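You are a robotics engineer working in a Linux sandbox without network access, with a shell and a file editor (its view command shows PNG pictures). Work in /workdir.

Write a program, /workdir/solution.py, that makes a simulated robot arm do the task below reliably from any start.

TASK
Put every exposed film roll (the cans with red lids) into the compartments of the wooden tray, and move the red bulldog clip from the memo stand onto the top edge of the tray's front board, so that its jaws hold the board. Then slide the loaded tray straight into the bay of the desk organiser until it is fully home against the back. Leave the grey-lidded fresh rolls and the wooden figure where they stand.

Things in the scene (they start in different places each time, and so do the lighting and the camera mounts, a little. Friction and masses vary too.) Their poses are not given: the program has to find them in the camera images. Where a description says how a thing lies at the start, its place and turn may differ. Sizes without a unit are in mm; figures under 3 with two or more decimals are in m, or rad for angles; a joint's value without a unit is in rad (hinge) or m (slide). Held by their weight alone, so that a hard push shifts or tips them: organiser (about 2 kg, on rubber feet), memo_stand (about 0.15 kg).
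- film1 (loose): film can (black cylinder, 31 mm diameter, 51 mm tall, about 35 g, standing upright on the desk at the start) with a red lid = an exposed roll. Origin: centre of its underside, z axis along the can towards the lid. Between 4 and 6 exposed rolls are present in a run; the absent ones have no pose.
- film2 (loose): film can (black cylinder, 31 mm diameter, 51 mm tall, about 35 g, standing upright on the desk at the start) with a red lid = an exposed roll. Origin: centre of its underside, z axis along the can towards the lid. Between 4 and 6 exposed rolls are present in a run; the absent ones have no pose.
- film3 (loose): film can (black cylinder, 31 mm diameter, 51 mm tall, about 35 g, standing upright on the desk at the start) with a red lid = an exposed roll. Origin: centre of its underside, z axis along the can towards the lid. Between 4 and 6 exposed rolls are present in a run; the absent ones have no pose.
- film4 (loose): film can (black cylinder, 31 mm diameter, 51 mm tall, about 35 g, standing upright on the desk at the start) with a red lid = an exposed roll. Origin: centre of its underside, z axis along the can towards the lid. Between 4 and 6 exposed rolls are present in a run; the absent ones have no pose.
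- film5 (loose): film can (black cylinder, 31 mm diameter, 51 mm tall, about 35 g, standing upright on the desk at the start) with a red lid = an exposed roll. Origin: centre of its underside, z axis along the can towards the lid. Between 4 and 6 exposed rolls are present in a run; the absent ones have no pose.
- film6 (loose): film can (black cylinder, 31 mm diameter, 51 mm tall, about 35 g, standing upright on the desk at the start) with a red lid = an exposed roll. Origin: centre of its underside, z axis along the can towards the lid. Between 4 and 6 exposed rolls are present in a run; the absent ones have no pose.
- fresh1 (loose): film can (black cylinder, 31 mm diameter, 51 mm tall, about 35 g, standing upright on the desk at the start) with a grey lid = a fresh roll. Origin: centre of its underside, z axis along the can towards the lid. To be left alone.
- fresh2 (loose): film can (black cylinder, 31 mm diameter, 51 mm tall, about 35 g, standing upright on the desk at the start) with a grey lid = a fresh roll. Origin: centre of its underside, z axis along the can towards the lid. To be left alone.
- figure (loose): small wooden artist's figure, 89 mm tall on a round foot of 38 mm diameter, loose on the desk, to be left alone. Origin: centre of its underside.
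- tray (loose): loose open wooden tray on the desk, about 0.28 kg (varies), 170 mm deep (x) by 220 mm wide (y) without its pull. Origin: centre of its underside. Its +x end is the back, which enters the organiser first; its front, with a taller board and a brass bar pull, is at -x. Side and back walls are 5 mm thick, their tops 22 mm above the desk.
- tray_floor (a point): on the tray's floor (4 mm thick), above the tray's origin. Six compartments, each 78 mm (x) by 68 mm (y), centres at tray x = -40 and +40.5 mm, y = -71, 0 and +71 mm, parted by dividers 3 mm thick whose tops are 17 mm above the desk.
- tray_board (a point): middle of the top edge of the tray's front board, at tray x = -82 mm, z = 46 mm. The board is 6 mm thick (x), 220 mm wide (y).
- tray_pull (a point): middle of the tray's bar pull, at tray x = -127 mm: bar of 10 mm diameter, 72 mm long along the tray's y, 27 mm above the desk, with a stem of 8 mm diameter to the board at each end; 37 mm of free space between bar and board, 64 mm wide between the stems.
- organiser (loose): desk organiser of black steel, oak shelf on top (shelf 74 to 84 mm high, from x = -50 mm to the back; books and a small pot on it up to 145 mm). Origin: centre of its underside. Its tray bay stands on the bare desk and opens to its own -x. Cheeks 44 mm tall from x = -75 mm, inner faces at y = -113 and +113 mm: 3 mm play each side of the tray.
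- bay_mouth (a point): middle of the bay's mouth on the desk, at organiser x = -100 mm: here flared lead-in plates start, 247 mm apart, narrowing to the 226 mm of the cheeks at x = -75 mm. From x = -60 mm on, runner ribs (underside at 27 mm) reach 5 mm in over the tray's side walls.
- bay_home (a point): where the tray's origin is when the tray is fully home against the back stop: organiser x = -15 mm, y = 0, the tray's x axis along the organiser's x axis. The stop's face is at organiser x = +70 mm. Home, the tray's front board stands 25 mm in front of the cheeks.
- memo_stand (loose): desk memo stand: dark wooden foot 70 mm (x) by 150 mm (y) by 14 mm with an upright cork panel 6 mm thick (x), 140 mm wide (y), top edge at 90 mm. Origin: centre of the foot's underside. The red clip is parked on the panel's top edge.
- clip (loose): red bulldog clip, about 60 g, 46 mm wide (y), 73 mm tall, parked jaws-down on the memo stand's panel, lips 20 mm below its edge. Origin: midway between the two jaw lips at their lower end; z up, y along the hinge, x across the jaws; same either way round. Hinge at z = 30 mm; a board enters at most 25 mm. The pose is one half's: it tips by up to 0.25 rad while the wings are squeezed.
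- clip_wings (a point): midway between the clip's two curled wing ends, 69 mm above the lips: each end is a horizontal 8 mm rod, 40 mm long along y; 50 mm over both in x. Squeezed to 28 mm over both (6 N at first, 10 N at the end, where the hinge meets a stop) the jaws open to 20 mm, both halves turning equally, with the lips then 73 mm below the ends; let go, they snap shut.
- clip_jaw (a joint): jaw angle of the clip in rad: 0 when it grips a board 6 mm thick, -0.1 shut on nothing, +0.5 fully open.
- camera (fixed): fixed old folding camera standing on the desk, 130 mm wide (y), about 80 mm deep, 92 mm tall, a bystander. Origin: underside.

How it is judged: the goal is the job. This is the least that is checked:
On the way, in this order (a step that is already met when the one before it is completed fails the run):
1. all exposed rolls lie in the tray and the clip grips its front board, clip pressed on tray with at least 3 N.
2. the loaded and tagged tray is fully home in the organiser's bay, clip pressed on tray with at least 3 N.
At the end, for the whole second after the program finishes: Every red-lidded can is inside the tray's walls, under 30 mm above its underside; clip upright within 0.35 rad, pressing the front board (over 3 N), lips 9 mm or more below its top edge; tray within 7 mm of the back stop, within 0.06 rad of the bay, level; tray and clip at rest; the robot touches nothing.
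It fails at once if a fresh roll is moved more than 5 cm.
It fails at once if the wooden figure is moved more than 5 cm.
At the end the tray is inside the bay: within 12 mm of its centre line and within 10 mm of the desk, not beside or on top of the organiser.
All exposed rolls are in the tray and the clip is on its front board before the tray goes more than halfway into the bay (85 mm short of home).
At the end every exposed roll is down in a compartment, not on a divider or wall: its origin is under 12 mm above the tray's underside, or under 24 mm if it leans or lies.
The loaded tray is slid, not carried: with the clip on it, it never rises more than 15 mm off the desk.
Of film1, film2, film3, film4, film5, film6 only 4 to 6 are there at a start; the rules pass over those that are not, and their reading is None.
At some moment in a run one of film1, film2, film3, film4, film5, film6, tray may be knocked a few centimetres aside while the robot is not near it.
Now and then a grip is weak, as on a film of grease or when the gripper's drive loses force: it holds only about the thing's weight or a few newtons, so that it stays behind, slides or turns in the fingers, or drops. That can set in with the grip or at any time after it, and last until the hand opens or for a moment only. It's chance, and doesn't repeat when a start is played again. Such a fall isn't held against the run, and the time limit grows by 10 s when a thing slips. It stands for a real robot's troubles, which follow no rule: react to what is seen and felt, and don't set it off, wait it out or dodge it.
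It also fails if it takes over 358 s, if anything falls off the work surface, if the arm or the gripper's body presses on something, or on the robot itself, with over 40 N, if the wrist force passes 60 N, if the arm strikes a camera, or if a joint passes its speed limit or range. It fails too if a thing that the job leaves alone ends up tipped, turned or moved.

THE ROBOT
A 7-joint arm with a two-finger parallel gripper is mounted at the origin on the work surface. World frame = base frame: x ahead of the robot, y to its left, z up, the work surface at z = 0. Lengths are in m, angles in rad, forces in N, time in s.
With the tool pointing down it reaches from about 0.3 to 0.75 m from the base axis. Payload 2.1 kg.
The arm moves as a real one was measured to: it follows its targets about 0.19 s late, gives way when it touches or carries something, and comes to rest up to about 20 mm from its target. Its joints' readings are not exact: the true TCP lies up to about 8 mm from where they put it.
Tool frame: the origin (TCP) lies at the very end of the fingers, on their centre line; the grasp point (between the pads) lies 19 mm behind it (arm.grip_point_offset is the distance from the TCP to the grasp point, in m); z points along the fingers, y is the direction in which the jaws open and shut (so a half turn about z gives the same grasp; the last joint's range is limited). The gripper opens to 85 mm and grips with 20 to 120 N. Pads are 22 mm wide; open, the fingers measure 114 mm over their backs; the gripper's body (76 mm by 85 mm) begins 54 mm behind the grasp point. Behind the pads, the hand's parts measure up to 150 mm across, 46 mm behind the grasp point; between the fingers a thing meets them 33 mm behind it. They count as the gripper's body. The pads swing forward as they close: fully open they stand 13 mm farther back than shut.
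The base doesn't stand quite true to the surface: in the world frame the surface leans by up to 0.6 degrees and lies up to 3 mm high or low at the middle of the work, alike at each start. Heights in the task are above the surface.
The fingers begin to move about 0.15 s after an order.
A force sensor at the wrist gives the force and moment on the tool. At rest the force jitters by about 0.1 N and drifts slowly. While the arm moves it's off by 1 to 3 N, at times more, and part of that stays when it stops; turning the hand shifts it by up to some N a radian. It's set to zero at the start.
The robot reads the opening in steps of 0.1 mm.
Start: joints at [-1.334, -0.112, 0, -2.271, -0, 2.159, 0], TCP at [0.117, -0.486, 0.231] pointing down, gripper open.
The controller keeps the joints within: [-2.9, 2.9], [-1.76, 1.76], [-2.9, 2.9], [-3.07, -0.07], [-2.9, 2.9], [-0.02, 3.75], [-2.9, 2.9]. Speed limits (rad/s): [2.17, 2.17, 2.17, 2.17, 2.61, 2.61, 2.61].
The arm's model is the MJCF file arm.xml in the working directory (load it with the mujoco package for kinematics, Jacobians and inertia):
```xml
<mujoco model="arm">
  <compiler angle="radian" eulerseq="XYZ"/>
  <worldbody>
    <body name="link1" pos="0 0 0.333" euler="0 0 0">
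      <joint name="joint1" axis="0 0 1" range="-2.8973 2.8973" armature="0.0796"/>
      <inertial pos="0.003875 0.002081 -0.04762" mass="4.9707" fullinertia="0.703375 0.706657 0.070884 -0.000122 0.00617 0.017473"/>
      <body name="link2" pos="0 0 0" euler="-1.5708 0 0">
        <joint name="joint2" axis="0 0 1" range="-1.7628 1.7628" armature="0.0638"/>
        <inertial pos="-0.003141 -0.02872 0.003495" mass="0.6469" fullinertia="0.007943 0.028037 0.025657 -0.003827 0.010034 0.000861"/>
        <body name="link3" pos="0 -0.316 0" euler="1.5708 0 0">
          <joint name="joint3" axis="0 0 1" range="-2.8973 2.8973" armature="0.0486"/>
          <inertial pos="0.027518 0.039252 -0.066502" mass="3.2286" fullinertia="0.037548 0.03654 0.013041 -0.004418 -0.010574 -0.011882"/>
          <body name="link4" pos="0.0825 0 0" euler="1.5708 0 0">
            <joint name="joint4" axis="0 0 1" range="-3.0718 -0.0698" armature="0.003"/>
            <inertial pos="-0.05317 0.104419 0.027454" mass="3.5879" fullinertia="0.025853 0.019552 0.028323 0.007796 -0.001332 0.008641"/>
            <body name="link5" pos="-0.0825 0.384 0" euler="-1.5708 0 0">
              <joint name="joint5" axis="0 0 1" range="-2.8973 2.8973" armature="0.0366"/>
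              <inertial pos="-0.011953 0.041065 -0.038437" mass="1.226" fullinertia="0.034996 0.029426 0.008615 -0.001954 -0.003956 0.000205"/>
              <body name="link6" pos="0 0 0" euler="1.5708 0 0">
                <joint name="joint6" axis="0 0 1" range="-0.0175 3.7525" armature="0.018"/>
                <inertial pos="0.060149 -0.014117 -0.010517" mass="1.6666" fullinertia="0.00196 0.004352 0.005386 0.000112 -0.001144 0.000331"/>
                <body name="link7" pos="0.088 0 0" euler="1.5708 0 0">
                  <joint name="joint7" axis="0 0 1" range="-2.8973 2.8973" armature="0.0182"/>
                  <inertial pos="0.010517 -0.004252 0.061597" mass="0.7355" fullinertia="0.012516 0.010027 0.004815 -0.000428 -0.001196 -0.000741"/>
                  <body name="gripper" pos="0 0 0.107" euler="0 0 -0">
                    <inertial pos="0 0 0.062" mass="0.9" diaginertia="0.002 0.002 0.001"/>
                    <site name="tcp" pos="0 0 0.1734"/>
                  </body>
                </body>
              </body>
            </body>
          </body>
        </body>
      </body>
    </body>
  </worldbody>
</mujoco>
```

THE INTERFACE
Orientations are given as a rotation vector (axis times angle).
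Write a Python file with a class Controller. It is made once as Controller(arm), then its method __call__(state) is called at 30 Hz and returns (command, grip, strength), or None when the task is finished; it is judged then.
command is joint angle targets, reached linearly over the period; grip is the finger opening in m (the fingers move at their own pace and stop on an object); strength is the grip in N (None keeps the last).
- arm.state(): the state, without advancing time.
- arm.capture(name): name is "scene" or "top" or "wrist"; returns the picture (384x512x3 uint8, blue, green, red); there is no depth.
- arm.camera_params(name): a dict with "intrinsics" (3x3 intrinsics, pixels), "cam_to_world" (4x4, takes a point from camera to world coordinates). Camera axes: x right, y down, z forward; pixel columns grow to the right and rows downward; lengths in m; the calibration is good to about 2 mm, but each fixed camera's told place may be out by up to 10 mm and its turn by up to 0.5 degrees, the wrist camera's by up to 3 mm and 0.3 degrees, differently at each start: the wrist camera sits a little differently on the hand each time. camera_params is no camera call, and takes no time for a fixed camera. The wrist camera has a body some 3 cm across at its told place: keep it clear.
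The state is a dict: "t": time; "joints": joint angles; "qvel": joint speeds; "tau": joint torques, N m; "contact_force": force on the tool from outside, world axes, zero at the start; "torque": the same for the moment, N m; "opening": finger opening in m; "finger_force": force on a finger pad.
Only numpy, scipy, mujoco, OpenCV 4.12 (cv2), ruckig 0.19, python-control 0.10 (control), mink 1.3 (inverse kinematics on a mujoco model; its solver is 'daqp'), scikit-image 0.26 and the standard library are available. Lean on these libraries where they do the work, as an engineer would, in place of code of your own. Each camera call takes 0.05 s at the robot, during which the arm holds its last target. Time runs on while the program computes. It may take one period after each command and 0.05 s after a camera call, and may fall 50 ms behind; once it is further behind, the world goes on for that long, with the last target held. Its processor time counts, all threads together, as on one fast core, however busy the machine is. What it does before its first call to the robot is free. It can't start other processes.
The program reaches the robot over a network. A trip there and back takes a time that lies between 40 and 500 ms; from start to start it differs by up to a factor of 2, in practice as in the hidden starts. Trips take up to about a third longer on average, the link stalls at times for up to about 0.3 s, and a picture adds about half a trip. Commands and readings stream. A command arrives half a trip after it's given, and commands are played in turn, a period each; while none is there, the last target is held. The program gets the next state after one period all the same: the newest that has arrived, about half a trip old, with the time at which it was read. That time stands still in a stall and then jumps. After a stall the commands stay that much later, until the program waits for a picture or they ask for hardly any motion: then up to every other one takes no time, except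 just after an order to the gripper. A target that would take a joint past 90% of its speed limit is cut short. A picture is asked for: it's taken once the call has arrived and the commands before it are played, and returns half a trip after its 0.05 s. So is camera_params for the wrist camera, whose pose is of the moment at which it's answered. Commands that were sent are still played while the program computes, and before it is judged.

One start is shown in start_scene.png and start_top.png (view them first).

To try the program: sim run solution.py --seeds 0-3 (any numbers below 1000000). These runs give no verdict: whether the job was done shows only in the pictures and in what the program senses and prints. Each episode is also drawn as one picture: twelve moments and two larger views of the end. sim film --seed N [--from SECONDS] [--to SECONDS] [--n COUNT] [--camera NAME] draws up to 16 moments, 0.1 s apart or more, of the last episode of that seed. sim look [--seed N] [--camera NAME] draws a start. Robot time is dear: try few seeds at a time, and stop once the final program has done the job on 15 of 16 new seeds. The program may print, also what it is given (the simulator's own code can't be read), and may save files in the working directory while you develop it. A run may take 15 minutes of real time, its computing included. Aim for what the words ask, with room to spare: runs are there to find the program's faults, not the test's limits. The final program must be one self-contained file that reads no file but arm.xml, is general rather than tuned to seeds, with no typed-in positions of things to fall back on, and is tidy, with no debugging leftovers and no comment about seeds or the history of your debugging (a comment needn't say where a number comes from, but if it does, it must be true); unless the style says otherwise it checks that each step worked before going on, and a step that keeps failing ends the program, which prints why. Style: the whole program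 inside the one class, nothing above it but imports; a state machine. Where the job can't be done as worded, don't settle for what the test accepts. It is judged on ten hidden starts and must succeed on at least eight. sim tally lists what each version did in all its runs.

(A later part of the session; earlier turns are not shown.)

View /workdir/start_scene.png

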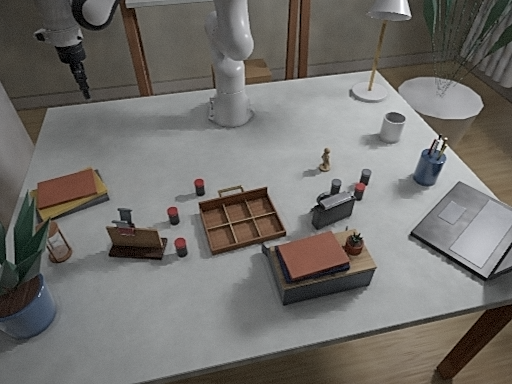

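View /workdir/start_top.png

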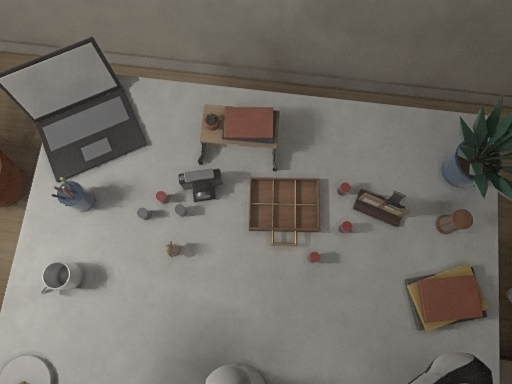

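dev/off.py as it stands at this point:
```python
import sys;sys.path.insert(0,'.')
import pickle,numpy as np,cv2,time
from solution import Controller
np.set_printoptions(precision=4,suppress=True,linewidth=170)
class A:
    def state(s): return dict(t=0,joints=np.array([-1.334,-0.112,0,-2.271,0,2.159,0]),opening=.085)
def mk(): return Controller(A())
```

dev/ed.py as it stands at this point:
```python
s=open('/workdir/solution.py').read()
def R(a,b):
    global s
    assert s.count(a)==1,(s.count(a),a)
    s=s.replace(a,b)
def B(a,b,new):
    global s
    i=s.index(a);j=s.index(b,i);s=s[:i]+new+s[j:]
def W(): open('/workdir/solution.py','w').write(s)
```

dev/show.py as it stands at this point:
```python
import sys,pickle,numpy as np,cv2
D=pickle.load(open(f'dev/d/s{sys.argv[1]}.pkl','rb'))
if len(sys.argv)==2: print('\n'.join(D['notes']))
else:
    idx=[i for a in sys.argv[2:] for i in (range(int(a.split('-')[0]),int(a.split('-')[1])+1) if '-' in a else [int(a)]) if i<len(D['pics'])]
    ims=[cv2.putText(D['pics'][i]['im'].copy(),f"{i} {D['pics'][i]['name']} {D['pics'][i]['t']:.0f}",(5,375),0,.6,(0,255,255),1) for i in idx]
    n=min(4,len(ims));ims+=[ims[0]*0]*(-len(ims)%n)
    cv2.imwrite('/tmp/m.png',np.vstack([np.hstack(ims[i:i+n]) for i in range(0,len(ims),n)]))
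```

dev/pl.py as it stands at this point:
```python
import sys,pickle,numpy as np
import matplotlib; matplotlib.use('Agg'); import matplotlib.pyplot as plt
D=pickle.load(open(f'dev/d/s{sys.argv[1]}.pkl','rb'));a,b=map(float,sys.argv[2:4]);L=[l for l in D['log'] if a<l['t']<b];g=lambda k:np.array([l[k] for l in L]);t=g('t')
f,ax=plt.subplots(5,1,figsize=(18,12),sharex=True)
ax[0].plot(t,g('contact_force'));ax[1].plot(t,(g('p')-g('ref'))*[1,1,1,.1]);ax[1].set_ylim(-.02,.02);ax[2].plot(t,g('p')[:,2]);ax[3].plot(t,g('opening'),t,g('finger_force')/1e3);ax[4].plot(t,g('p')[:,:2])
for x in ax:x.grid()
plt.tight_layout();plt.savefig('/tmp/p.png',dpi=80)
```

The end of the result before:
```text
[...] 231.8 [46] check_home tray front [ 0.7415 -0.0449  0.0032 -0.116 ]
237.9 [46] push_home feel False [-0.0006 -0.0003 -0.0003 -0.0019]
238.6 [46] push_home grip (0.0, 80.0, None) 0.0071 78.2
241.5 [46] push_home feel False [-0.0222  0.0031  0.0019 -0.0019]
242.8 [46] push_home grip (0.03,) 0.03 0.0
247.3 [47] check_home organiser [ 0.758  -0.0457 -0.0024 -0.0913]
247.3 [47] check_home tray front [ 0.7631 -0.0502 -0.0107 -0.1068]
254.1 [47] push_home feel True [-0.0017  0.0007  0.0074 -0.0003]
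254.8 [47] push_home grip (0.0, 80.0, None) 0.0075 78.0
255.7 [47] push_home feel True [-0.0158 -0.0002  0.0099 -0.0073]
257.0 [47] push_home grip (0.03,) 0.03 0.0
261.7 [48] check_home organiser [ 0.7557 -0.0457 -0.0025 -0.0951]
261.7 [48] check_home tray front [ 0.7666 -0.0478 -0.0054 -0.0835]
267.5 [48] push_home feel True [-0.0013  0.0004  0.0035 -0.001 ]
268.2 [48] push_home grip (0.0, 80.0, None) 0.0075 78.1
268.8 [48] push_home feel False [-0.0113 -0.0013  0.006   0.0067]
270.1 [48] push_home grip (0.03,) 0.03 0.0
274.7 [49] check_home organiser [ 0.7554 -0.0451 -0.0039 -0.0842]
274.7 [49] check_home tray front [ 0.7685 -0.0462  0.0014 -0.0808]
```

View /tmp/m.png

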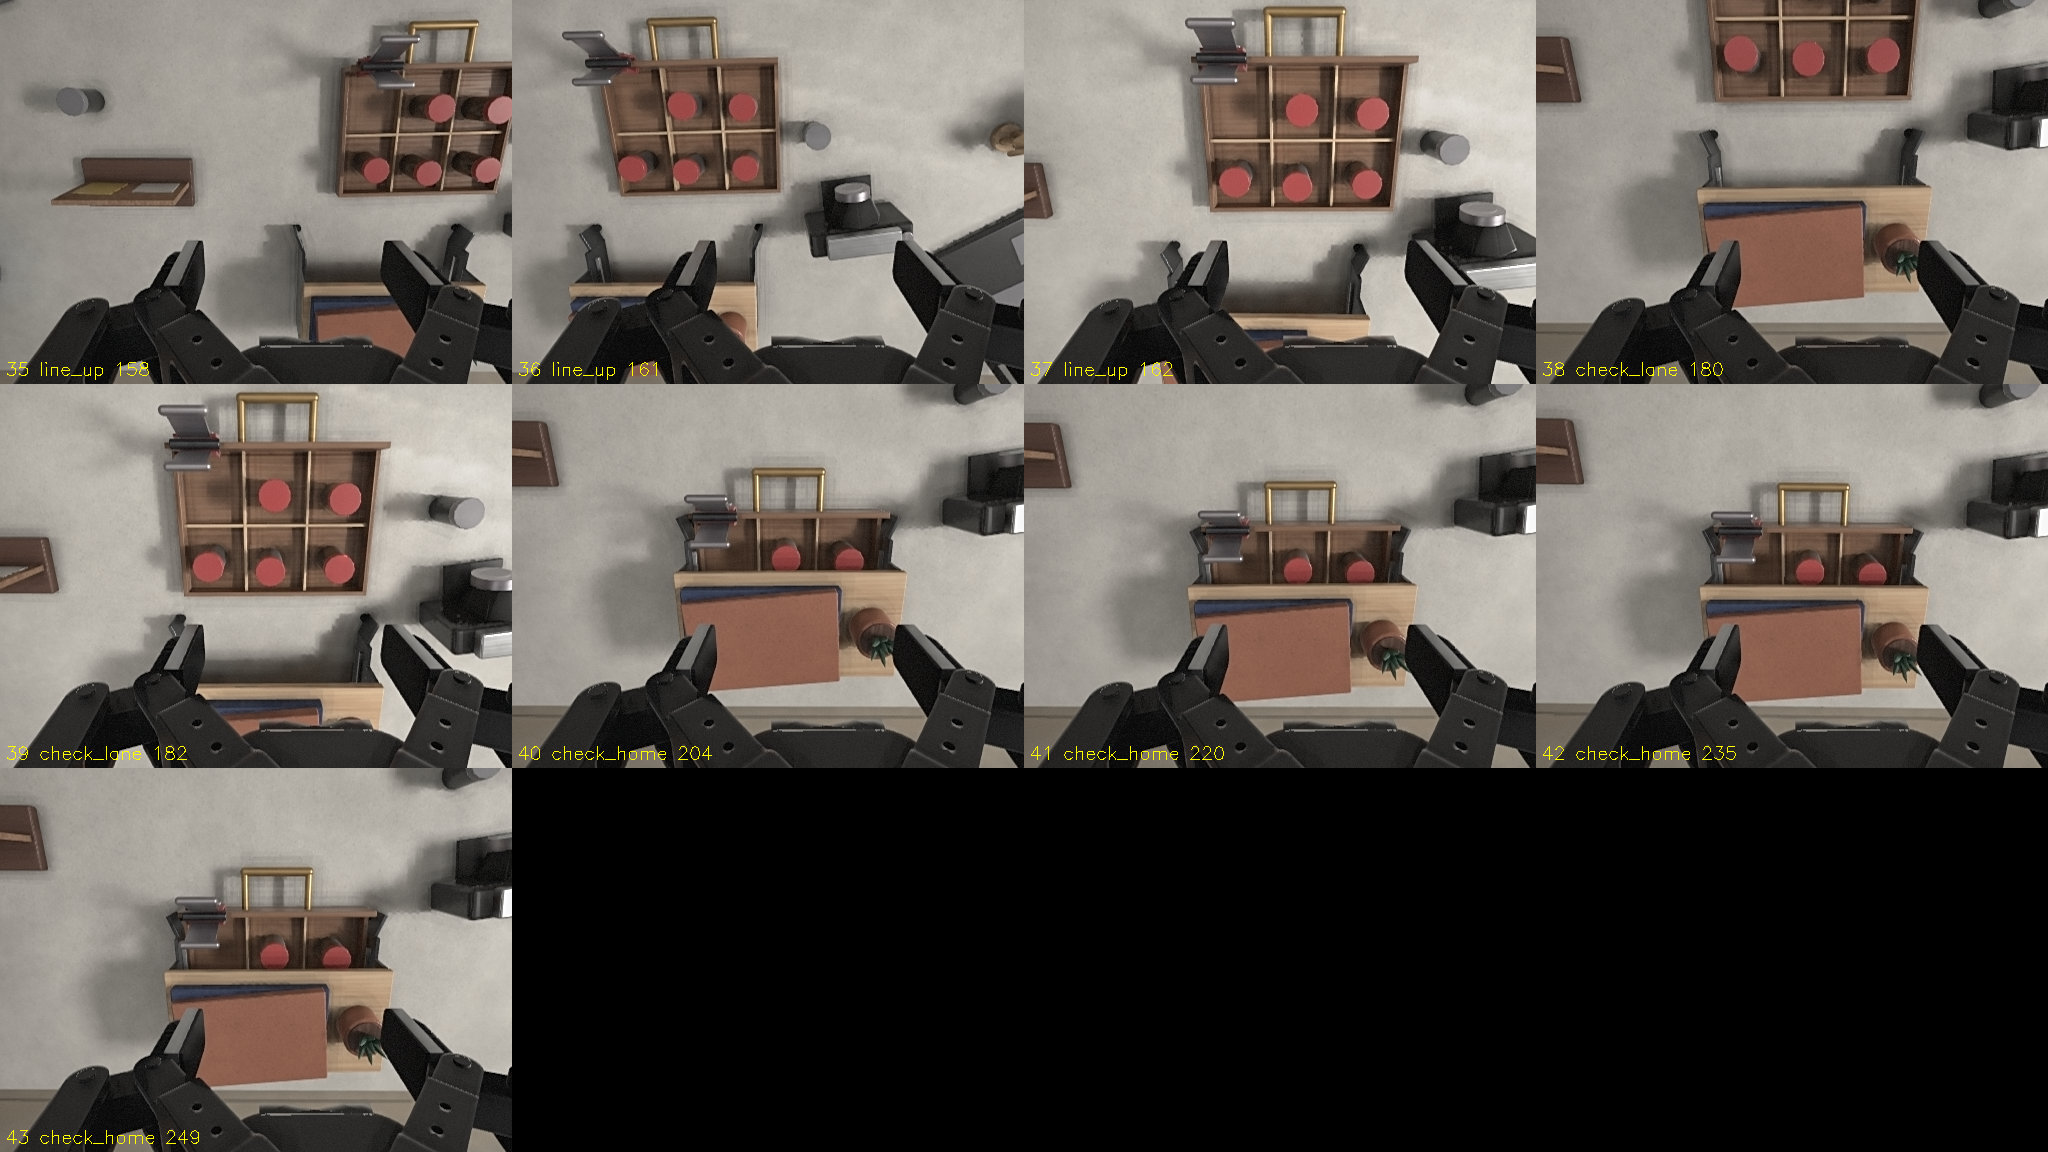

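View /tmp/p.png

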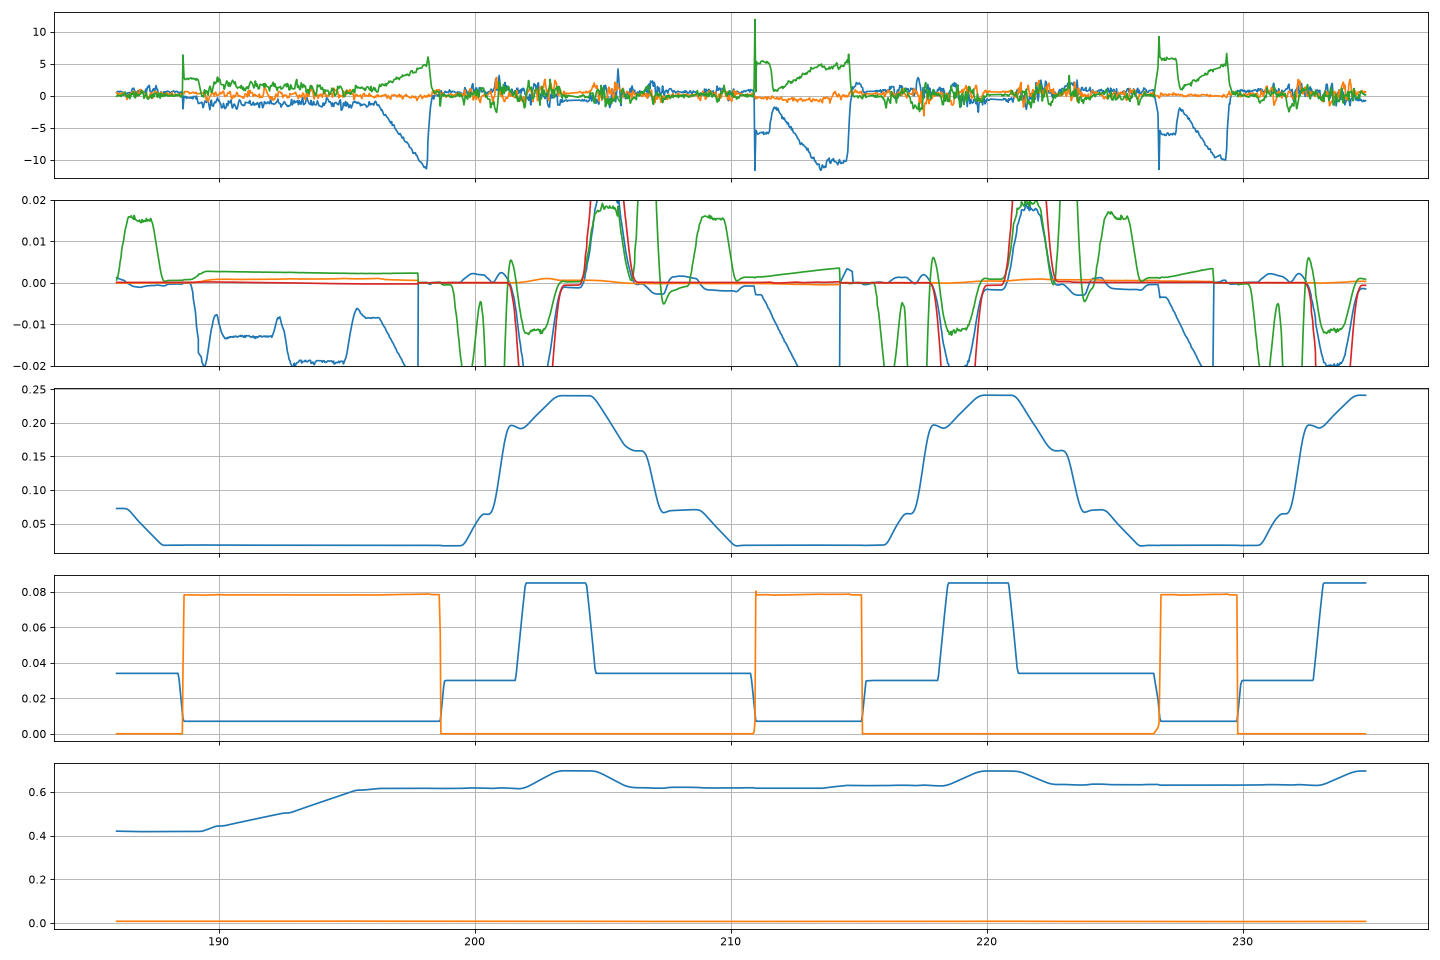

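```bash
cd /workdir; cat > dev/t5.py <<'E'
from off import *
import matplotlib; matplotlib.use('Agg'); import matplotlib.pyplot as plt
c=mk();V=lambda p:c.make_view(p['im'],p['lens'],p['frame'],p['valid'])
f,ax=plt.subplots(3,2,figsize=(22,15));ax=ax.ravel()
for a,(s,i,z) in zip(ax,[(3,40,.045),(3,40,.084),(0,37,.045),(0,37,.084),(3,38,.045),(0,38,.045)]):
    p=pickle.load(open(f'dev/d/s{s}.pkl','rb'))['pics'][i];v=V(p)
    if i==38 and s==0:p['org']=np.array([0.7872,-0.0334,0.0015,-0.1133])
    ys=np.arange(-.14,.14,.0004);xs=np.arange(-.16,0,.0004);Y,X=np.meshgrid(ys,xs)
    u=c.project(v,c.to_world(p['org'],np.stack([X,Y,X*0+z],-1))).astype(np.float32)
    a.imshow(np.uint8(np.clip(cv2.remap(p['im'],u,None,cv2.INTER_CUBIC)[...,::-1]*1.4,0,255)),extent=[-140,140,0,-160]);a.set_yticks(range(-160,1,10));a.grid(alpha=.25);a.set_title((s,i,z))
plt.tight_layout();plt.savefig('/tmp/p.png',dpi=85)
E
python dev/t5.py
```

View /tmp/p.png

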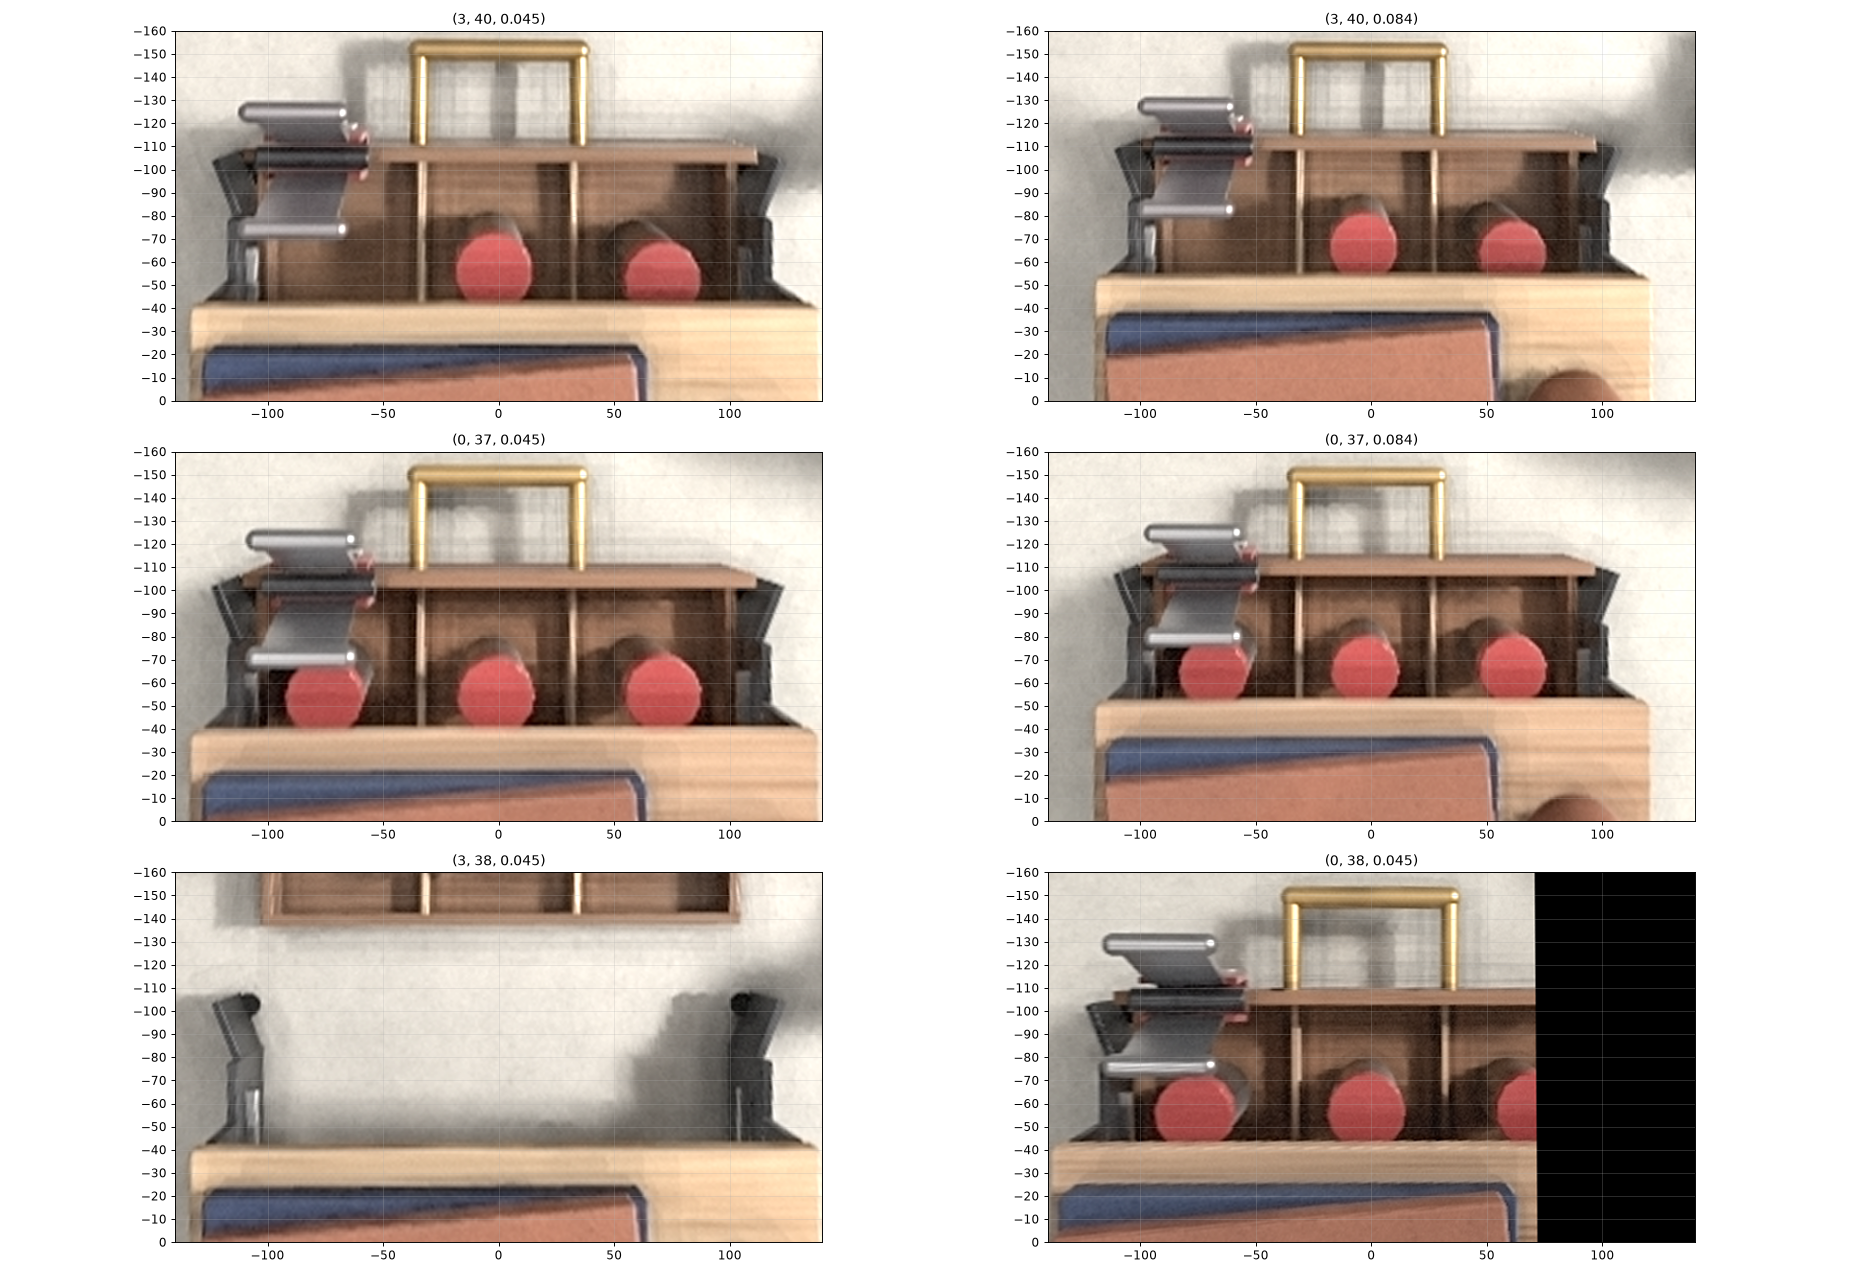

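```bash
cd /workdir; cat > /tmp/e.py <<'E'
import sys;sys.path.insert(0,'dev')
from ed import *
B("        start = self.relative(self.organiser, self.tray)[0]","        yield from self.release_pull()\n        return \"check_home\"",'''        start = self.relative(self.organiser, self.tray)[0]
        jammed = False
        for x, speed in ((self.ENTRY_X - 0.01, 0.04), (self.ENTRY_X + 0.05, 0.02), (self.HOME_X - 0.015, 0.03)):
            if x > start and not jammed:
                goal = self.pull_grasp(self.compose(self.organiser, (x, 0, 0, 0)), press=0.002)
                jammed = yield from self.feel(goal, speed, 6.0, turn=0.1, tare=tare, linger=0)
        if not jammed:
            # The organiser slides at about 10 N, so the stop is felt for as a small rise over the drag.
            goal = self.pull_grasp(self.compose(self.organiser, (self.HOME_X + 0.025, 0, 0, 0)), press=0.002)
            yield from self.feel(goal, 0.007, 3.0, turn=0.1)
''')
R("""        yield from self.take_pull()
        start""","""        tare = yield from self.take_pull()
        start""")
R("""        yield from self.take_hold(80.0, 0.025)
""","""        tare = self.force(8)
        yield from self.take_hold(80.0, 0.025, pace=0.05)
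""")
R("""            raise self.Setback("the pull is not between the fingers", self.recheck())
""","""            raise self.Setback("the pull is not between the fingers", self.recheck())
        return tare
""")
R("""    def take_pull(self):
""",'''    def take_pull(self):
        """Grip the tray's pull; returns the force reading of the free hand."""
''')
W()
E
python /tmp/e.py; cat > dev/x1.py <<'E'

_B2=Controller
class Controller(_B2):
    pitch=0.
    def solve_ik(self):
        turn = mink.SO3.from_z_radians(self.ref[3]) @ mink.SO3.from_y_radians(-self.pitch) @ mink.SO3.from_x_radians(np.pi)
        self.tool_task.set_target(mink.SE3.from_rotation_and_translation(turn, self.ref[:3]))
        self.config.update(self.q_ref)
        for _ in range(2): self.config.integrate_inplace(mink.solve_ik(self.config, [self.tool_task, self.elbow_task], 1.0, "daqp", 1e-6), 1.0)
        return self.config.q.copy()
    def tilt(s,p):
        a=s.pitch
        for u in np.linspace(0,1,75): s.pitch=a+(p-a)*(3*u*u-2*u**3); yield
    def find_roll(s):
        s.clip_side=-1
        yield from s.move(s.compose(s.organiser,(-.25,0,.17,0)))
        yield from s.tilt(.85)
        for x,z in((-.25,.08),(-.17,.06)):
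            yield from s.move(s.compose(s.organiser,(x,0,z,0)),.1); yield from s.wait(1); yield from s.picture('wrist')
        yield from s.move(s.compose(s.organiser,(-.25,0,.17,0)),.1)
        yield from s.tilt(0)
        return 'push_home'
    def check_home(s):
        s.grip=s.OPEN
        v=yield from s.look_at_organiser(False); s.measure(v,'tray front',s.tray)
        yield from s.move(s.compose(s.organiser,(-.25,0,.17,0)))
        yield from s.picture('scene')
        yield from s.look_from(s.compose(s.organiser,(-.09,-.1,.17,-1.57)))
E
cat solution.py dev/tail.py dev/x1.py > dev/run.py; sim run dev/run.py --seeds 0 | tee dev/last.txt; mv dev/d/r*.pkl dev/d/s900.pkl; python dev/show.py 900; python dev/show.py 900 5-9; python dev/pl.py 900 25 50
```

View /tmp/m.png

View /tmp/p.png

```text
seed 0: ran (53.49 s, 0.51 s of it while the program computed)
  peaks (forces smoothed over 0.04 s; joint_speed as a share of its limit): {'wrist_N': 5.35, 'joint_speed': 0.92}
  printed:
    ID 22050563
       8.0 s  survey: 6 exposed rolls in sight
      29.6 s  push_home: the grip is weak, gripping again
seed 0 drawn, picture: /workdir/pics/film_8_0.png
1 run
1.1 [-1] calibrate grip (0.0,) 0.0 0.0
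4.9 [2] survey tray [ 0.5722 -0.0069  0.0046 -0.1224]
6.8 [3] survey organiser [ 0.7874 -0.0332  0.0026 -0.1112]
8.0 [4] survey organiser [ 0.7872 -0.0332  0.0017 -0.1085]
27.9 [6] push_home feel False [-0.001  -0.0001  0.0006 -0.0051]
29.6 [6] push_home grip (0.0, 80.0, 0.05) 0.0097 5.9
30.4 [6] push_home grip (0.025,) 0.025 0.0
31.4 [6] push_home grip (0.0, 80.0, 0.05) 0.007 78.2
32.1 [6] push_home feel False [-0.0128  0.0047  0.0032 -0.0107]
35.3 [6] push_home feel False [-0.0075  0.0014  0.003  -0.0045]
39.0 [6] push_home feel False [-0.0102  0.0015  0.0027 -0.0047]
41.4 [6] push_home feel True [-0.0341  0.0042  0.0027 -0.0045]
42.6 [6] push_home grip (0.03,) 0.03 0.0
47.2 [7] check_home organiser [ 0.7871 -0.0332  0.0018 -0.1076]
47.2 [7] check_home tray front [ 0.7645 -0.0315  0.0042 -0.1156]
```

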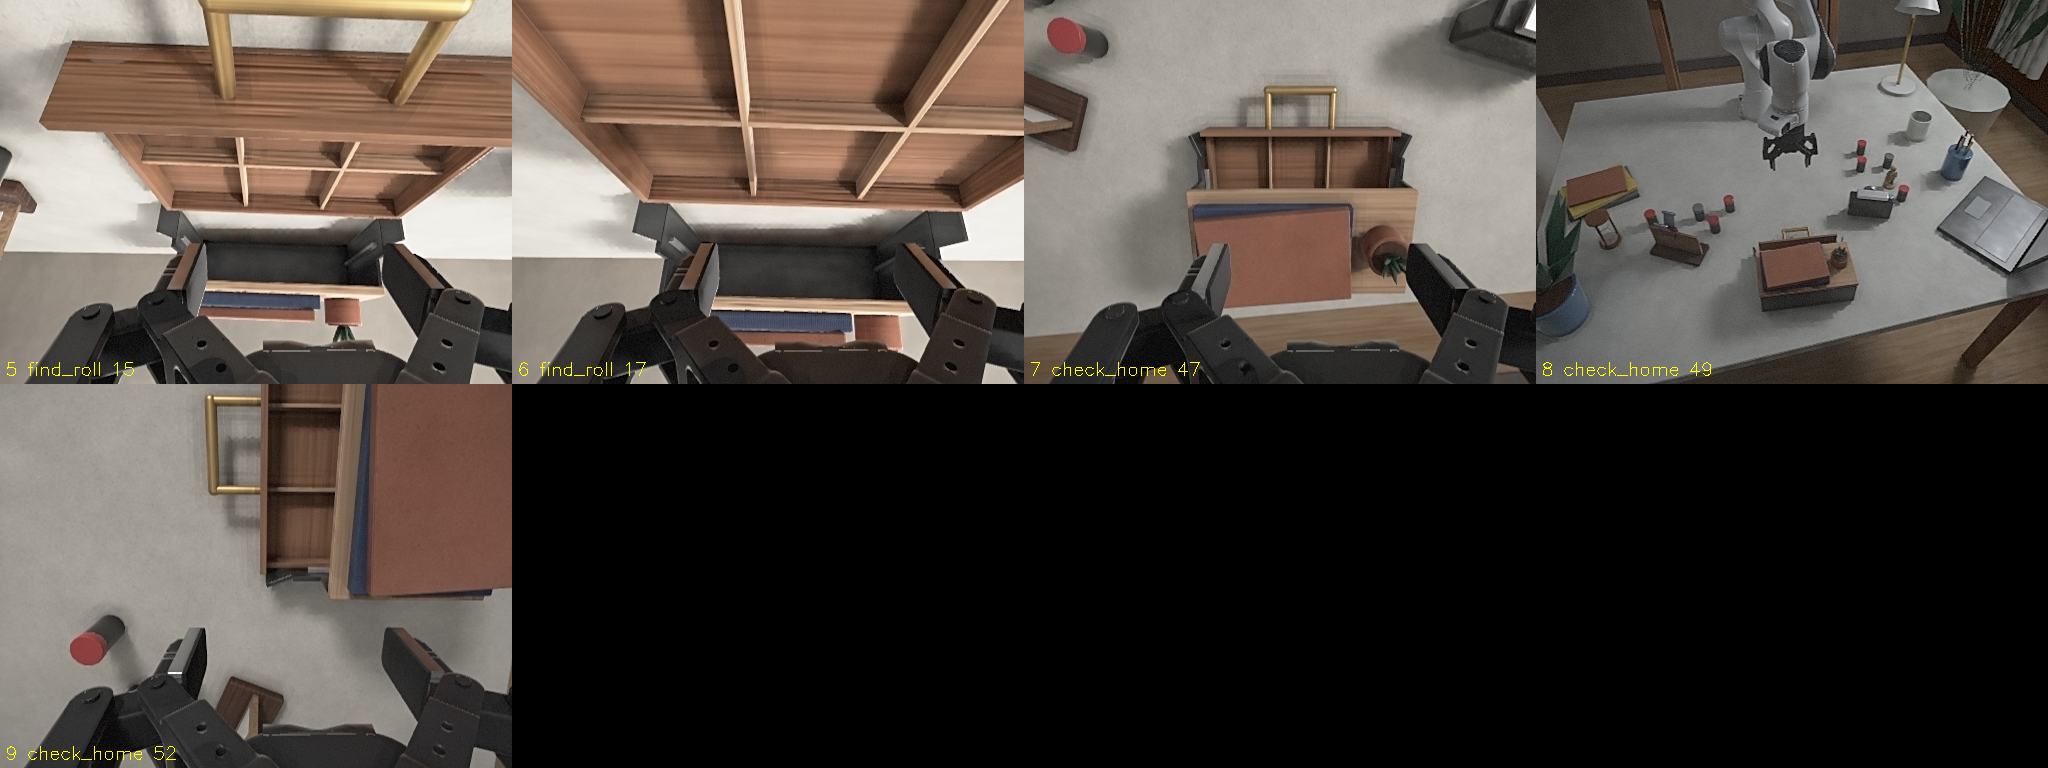

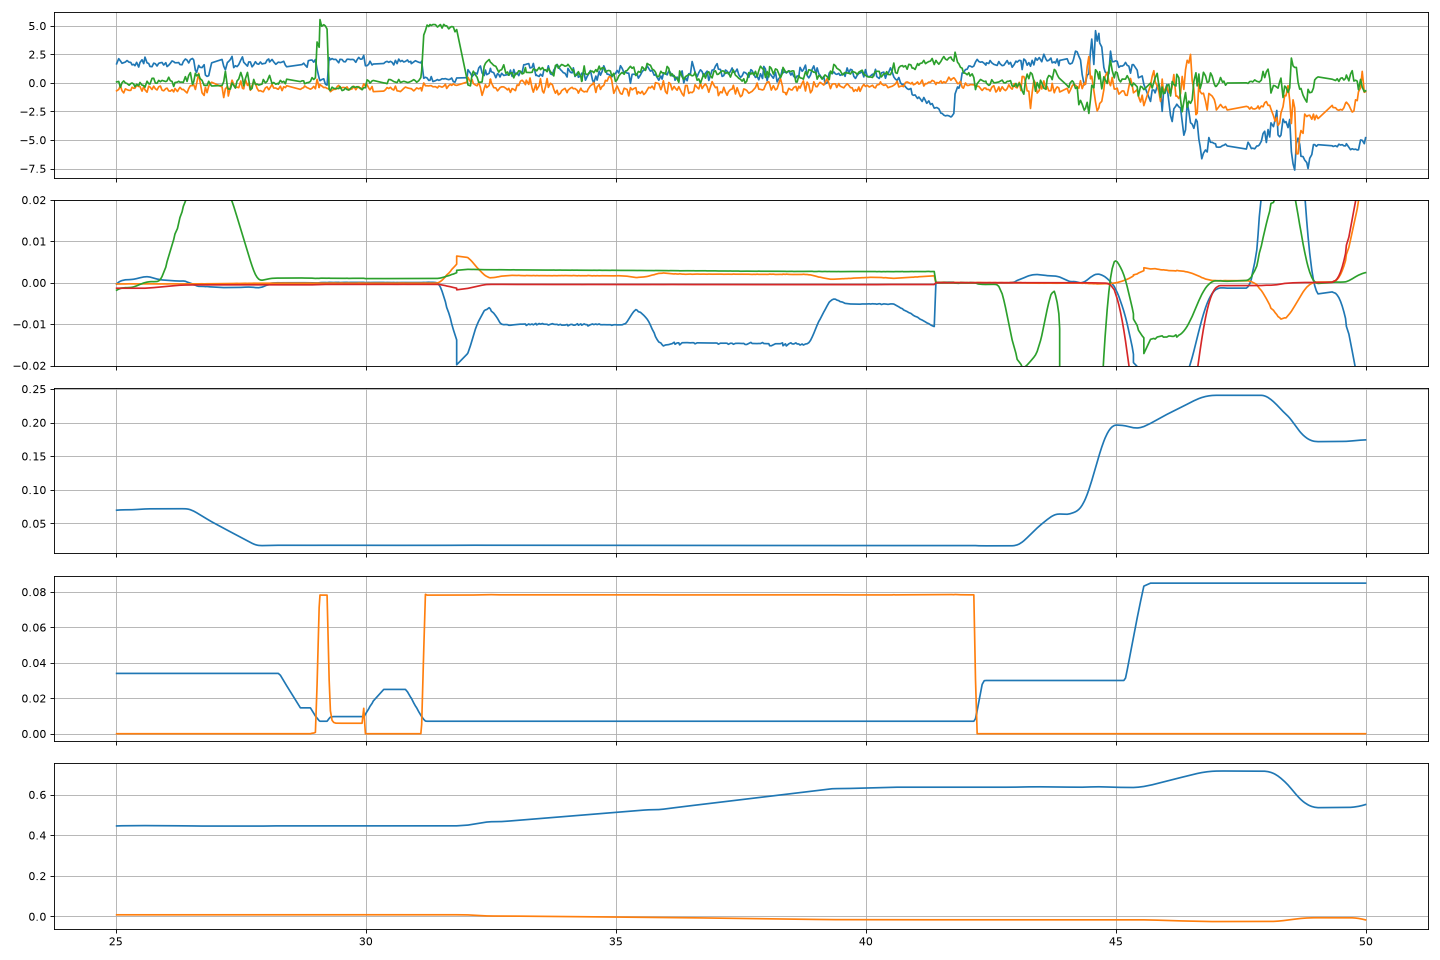

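```bash
cd /workdir; cat > dev/t6.py <<'E'
from off import *
c=mk();V=lambda p:c.make_view(p['im'],p['lens'],p['frame'],p['valid'])
D=pickle.load(open('dev/d/s900.pkl','rb'));out=[]
for i in (5,6):
    p=D['pics'][i];v=V(p);im=cv2.resize(cv2.convertScaleAbs(p['im'],alpha=1.8),None,fx=4,fy=4,interpolation=cv2.INTER_CUBIC)
    def pt(P,col,F=p['org']):
        for u in c.project(v,c.to_world(F,P)): cv2.circle(im,np.int32((u+.5)*4).tolist(),2,col,-1)
    for x,col in((.07,(0,255,0)),(.06,(0,0,255))): pt([(x,y,0) for y in np.linspace(-.113,.113,12)]+[(x,y,z) for y in(-.113,.113) for z in np.linspace(0,.06,6)],col)
    pt([(x,s*y,z) for s in(-1,1) for x,y in((-.1,.1235),(-.075,.113)) for z in(0,.022,.044)],(255,255,0))
    pt([(-.05,y,z) for y in np.linspace(-.12,.12,7) for z in(.074,.084)],(255,0,255))
    pt([(.085,y,.022) for y in np.linspace(-.11,.11,7)],(255,0,0),p['tray'])
    out.append(im[760:1300,400:2000])
cv2.imwrite('/tmp/m.png',np.vstack(out))
lim=np.array([2.17]*4+[2.61]*3)
for s in (900,4):
  L=pickle.load(open(f'dev/d/s{s}.pkl','rb'))['log'];r=np.array([abs(l['qvel'])/lim for l in L]);i=r.max(1).argmax();print(L[i]['name'],r[i]);print([(round(l['t'],2),round(float(l['qvel'][6]),2)) for l in L[i-12:i+8]])
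E
python dev/t6.py
```

View /tmp/m.png

```text
find_roll [0.1474 0.0346 0.0004 0.0015 0.9161 0.2746 0.8037]
[(20.02, -2.3), (20.06, -2.32), (20.09, -2.34), (20.12, -2.35), (20.16, -2.34), (20.19, -2.29), (20.23, -2.23), (20.26, -2.19), (20.28, -2.16), (20.33, -2.12), (20.35, -2.11), (20.39, -2.09), (20.43, -2.1), (20.46, -2.09), (20.49, -2.08), (20.53, -2.07), (20.56, -2.07), (20.58, -2.06), (20.62, -2.06), (20.66, -2.03)]
count_rolls [0.1579 0.444  0.0013 0.6555 0.0006 0.0727 0.1481]
[(145.9, 0.42), (145.93, 0.43), (145.97, 0.45), (146.0, 0.46), (146.04, 0.46), (146.07, 0.45), (146.1, 0.44), (146.12, 0.43), (146.17, 0.42), (146.19, 0.42), (146.24, 0.4), (146.27, 0.4), (146.29, 0.39), (146.29, 0.39), (146.29, 0.39), (146.29, 0.39), (146.29, 0.39), (146.29, 0.39), (146.29, 0.39), (146.54, 0.12)]
```

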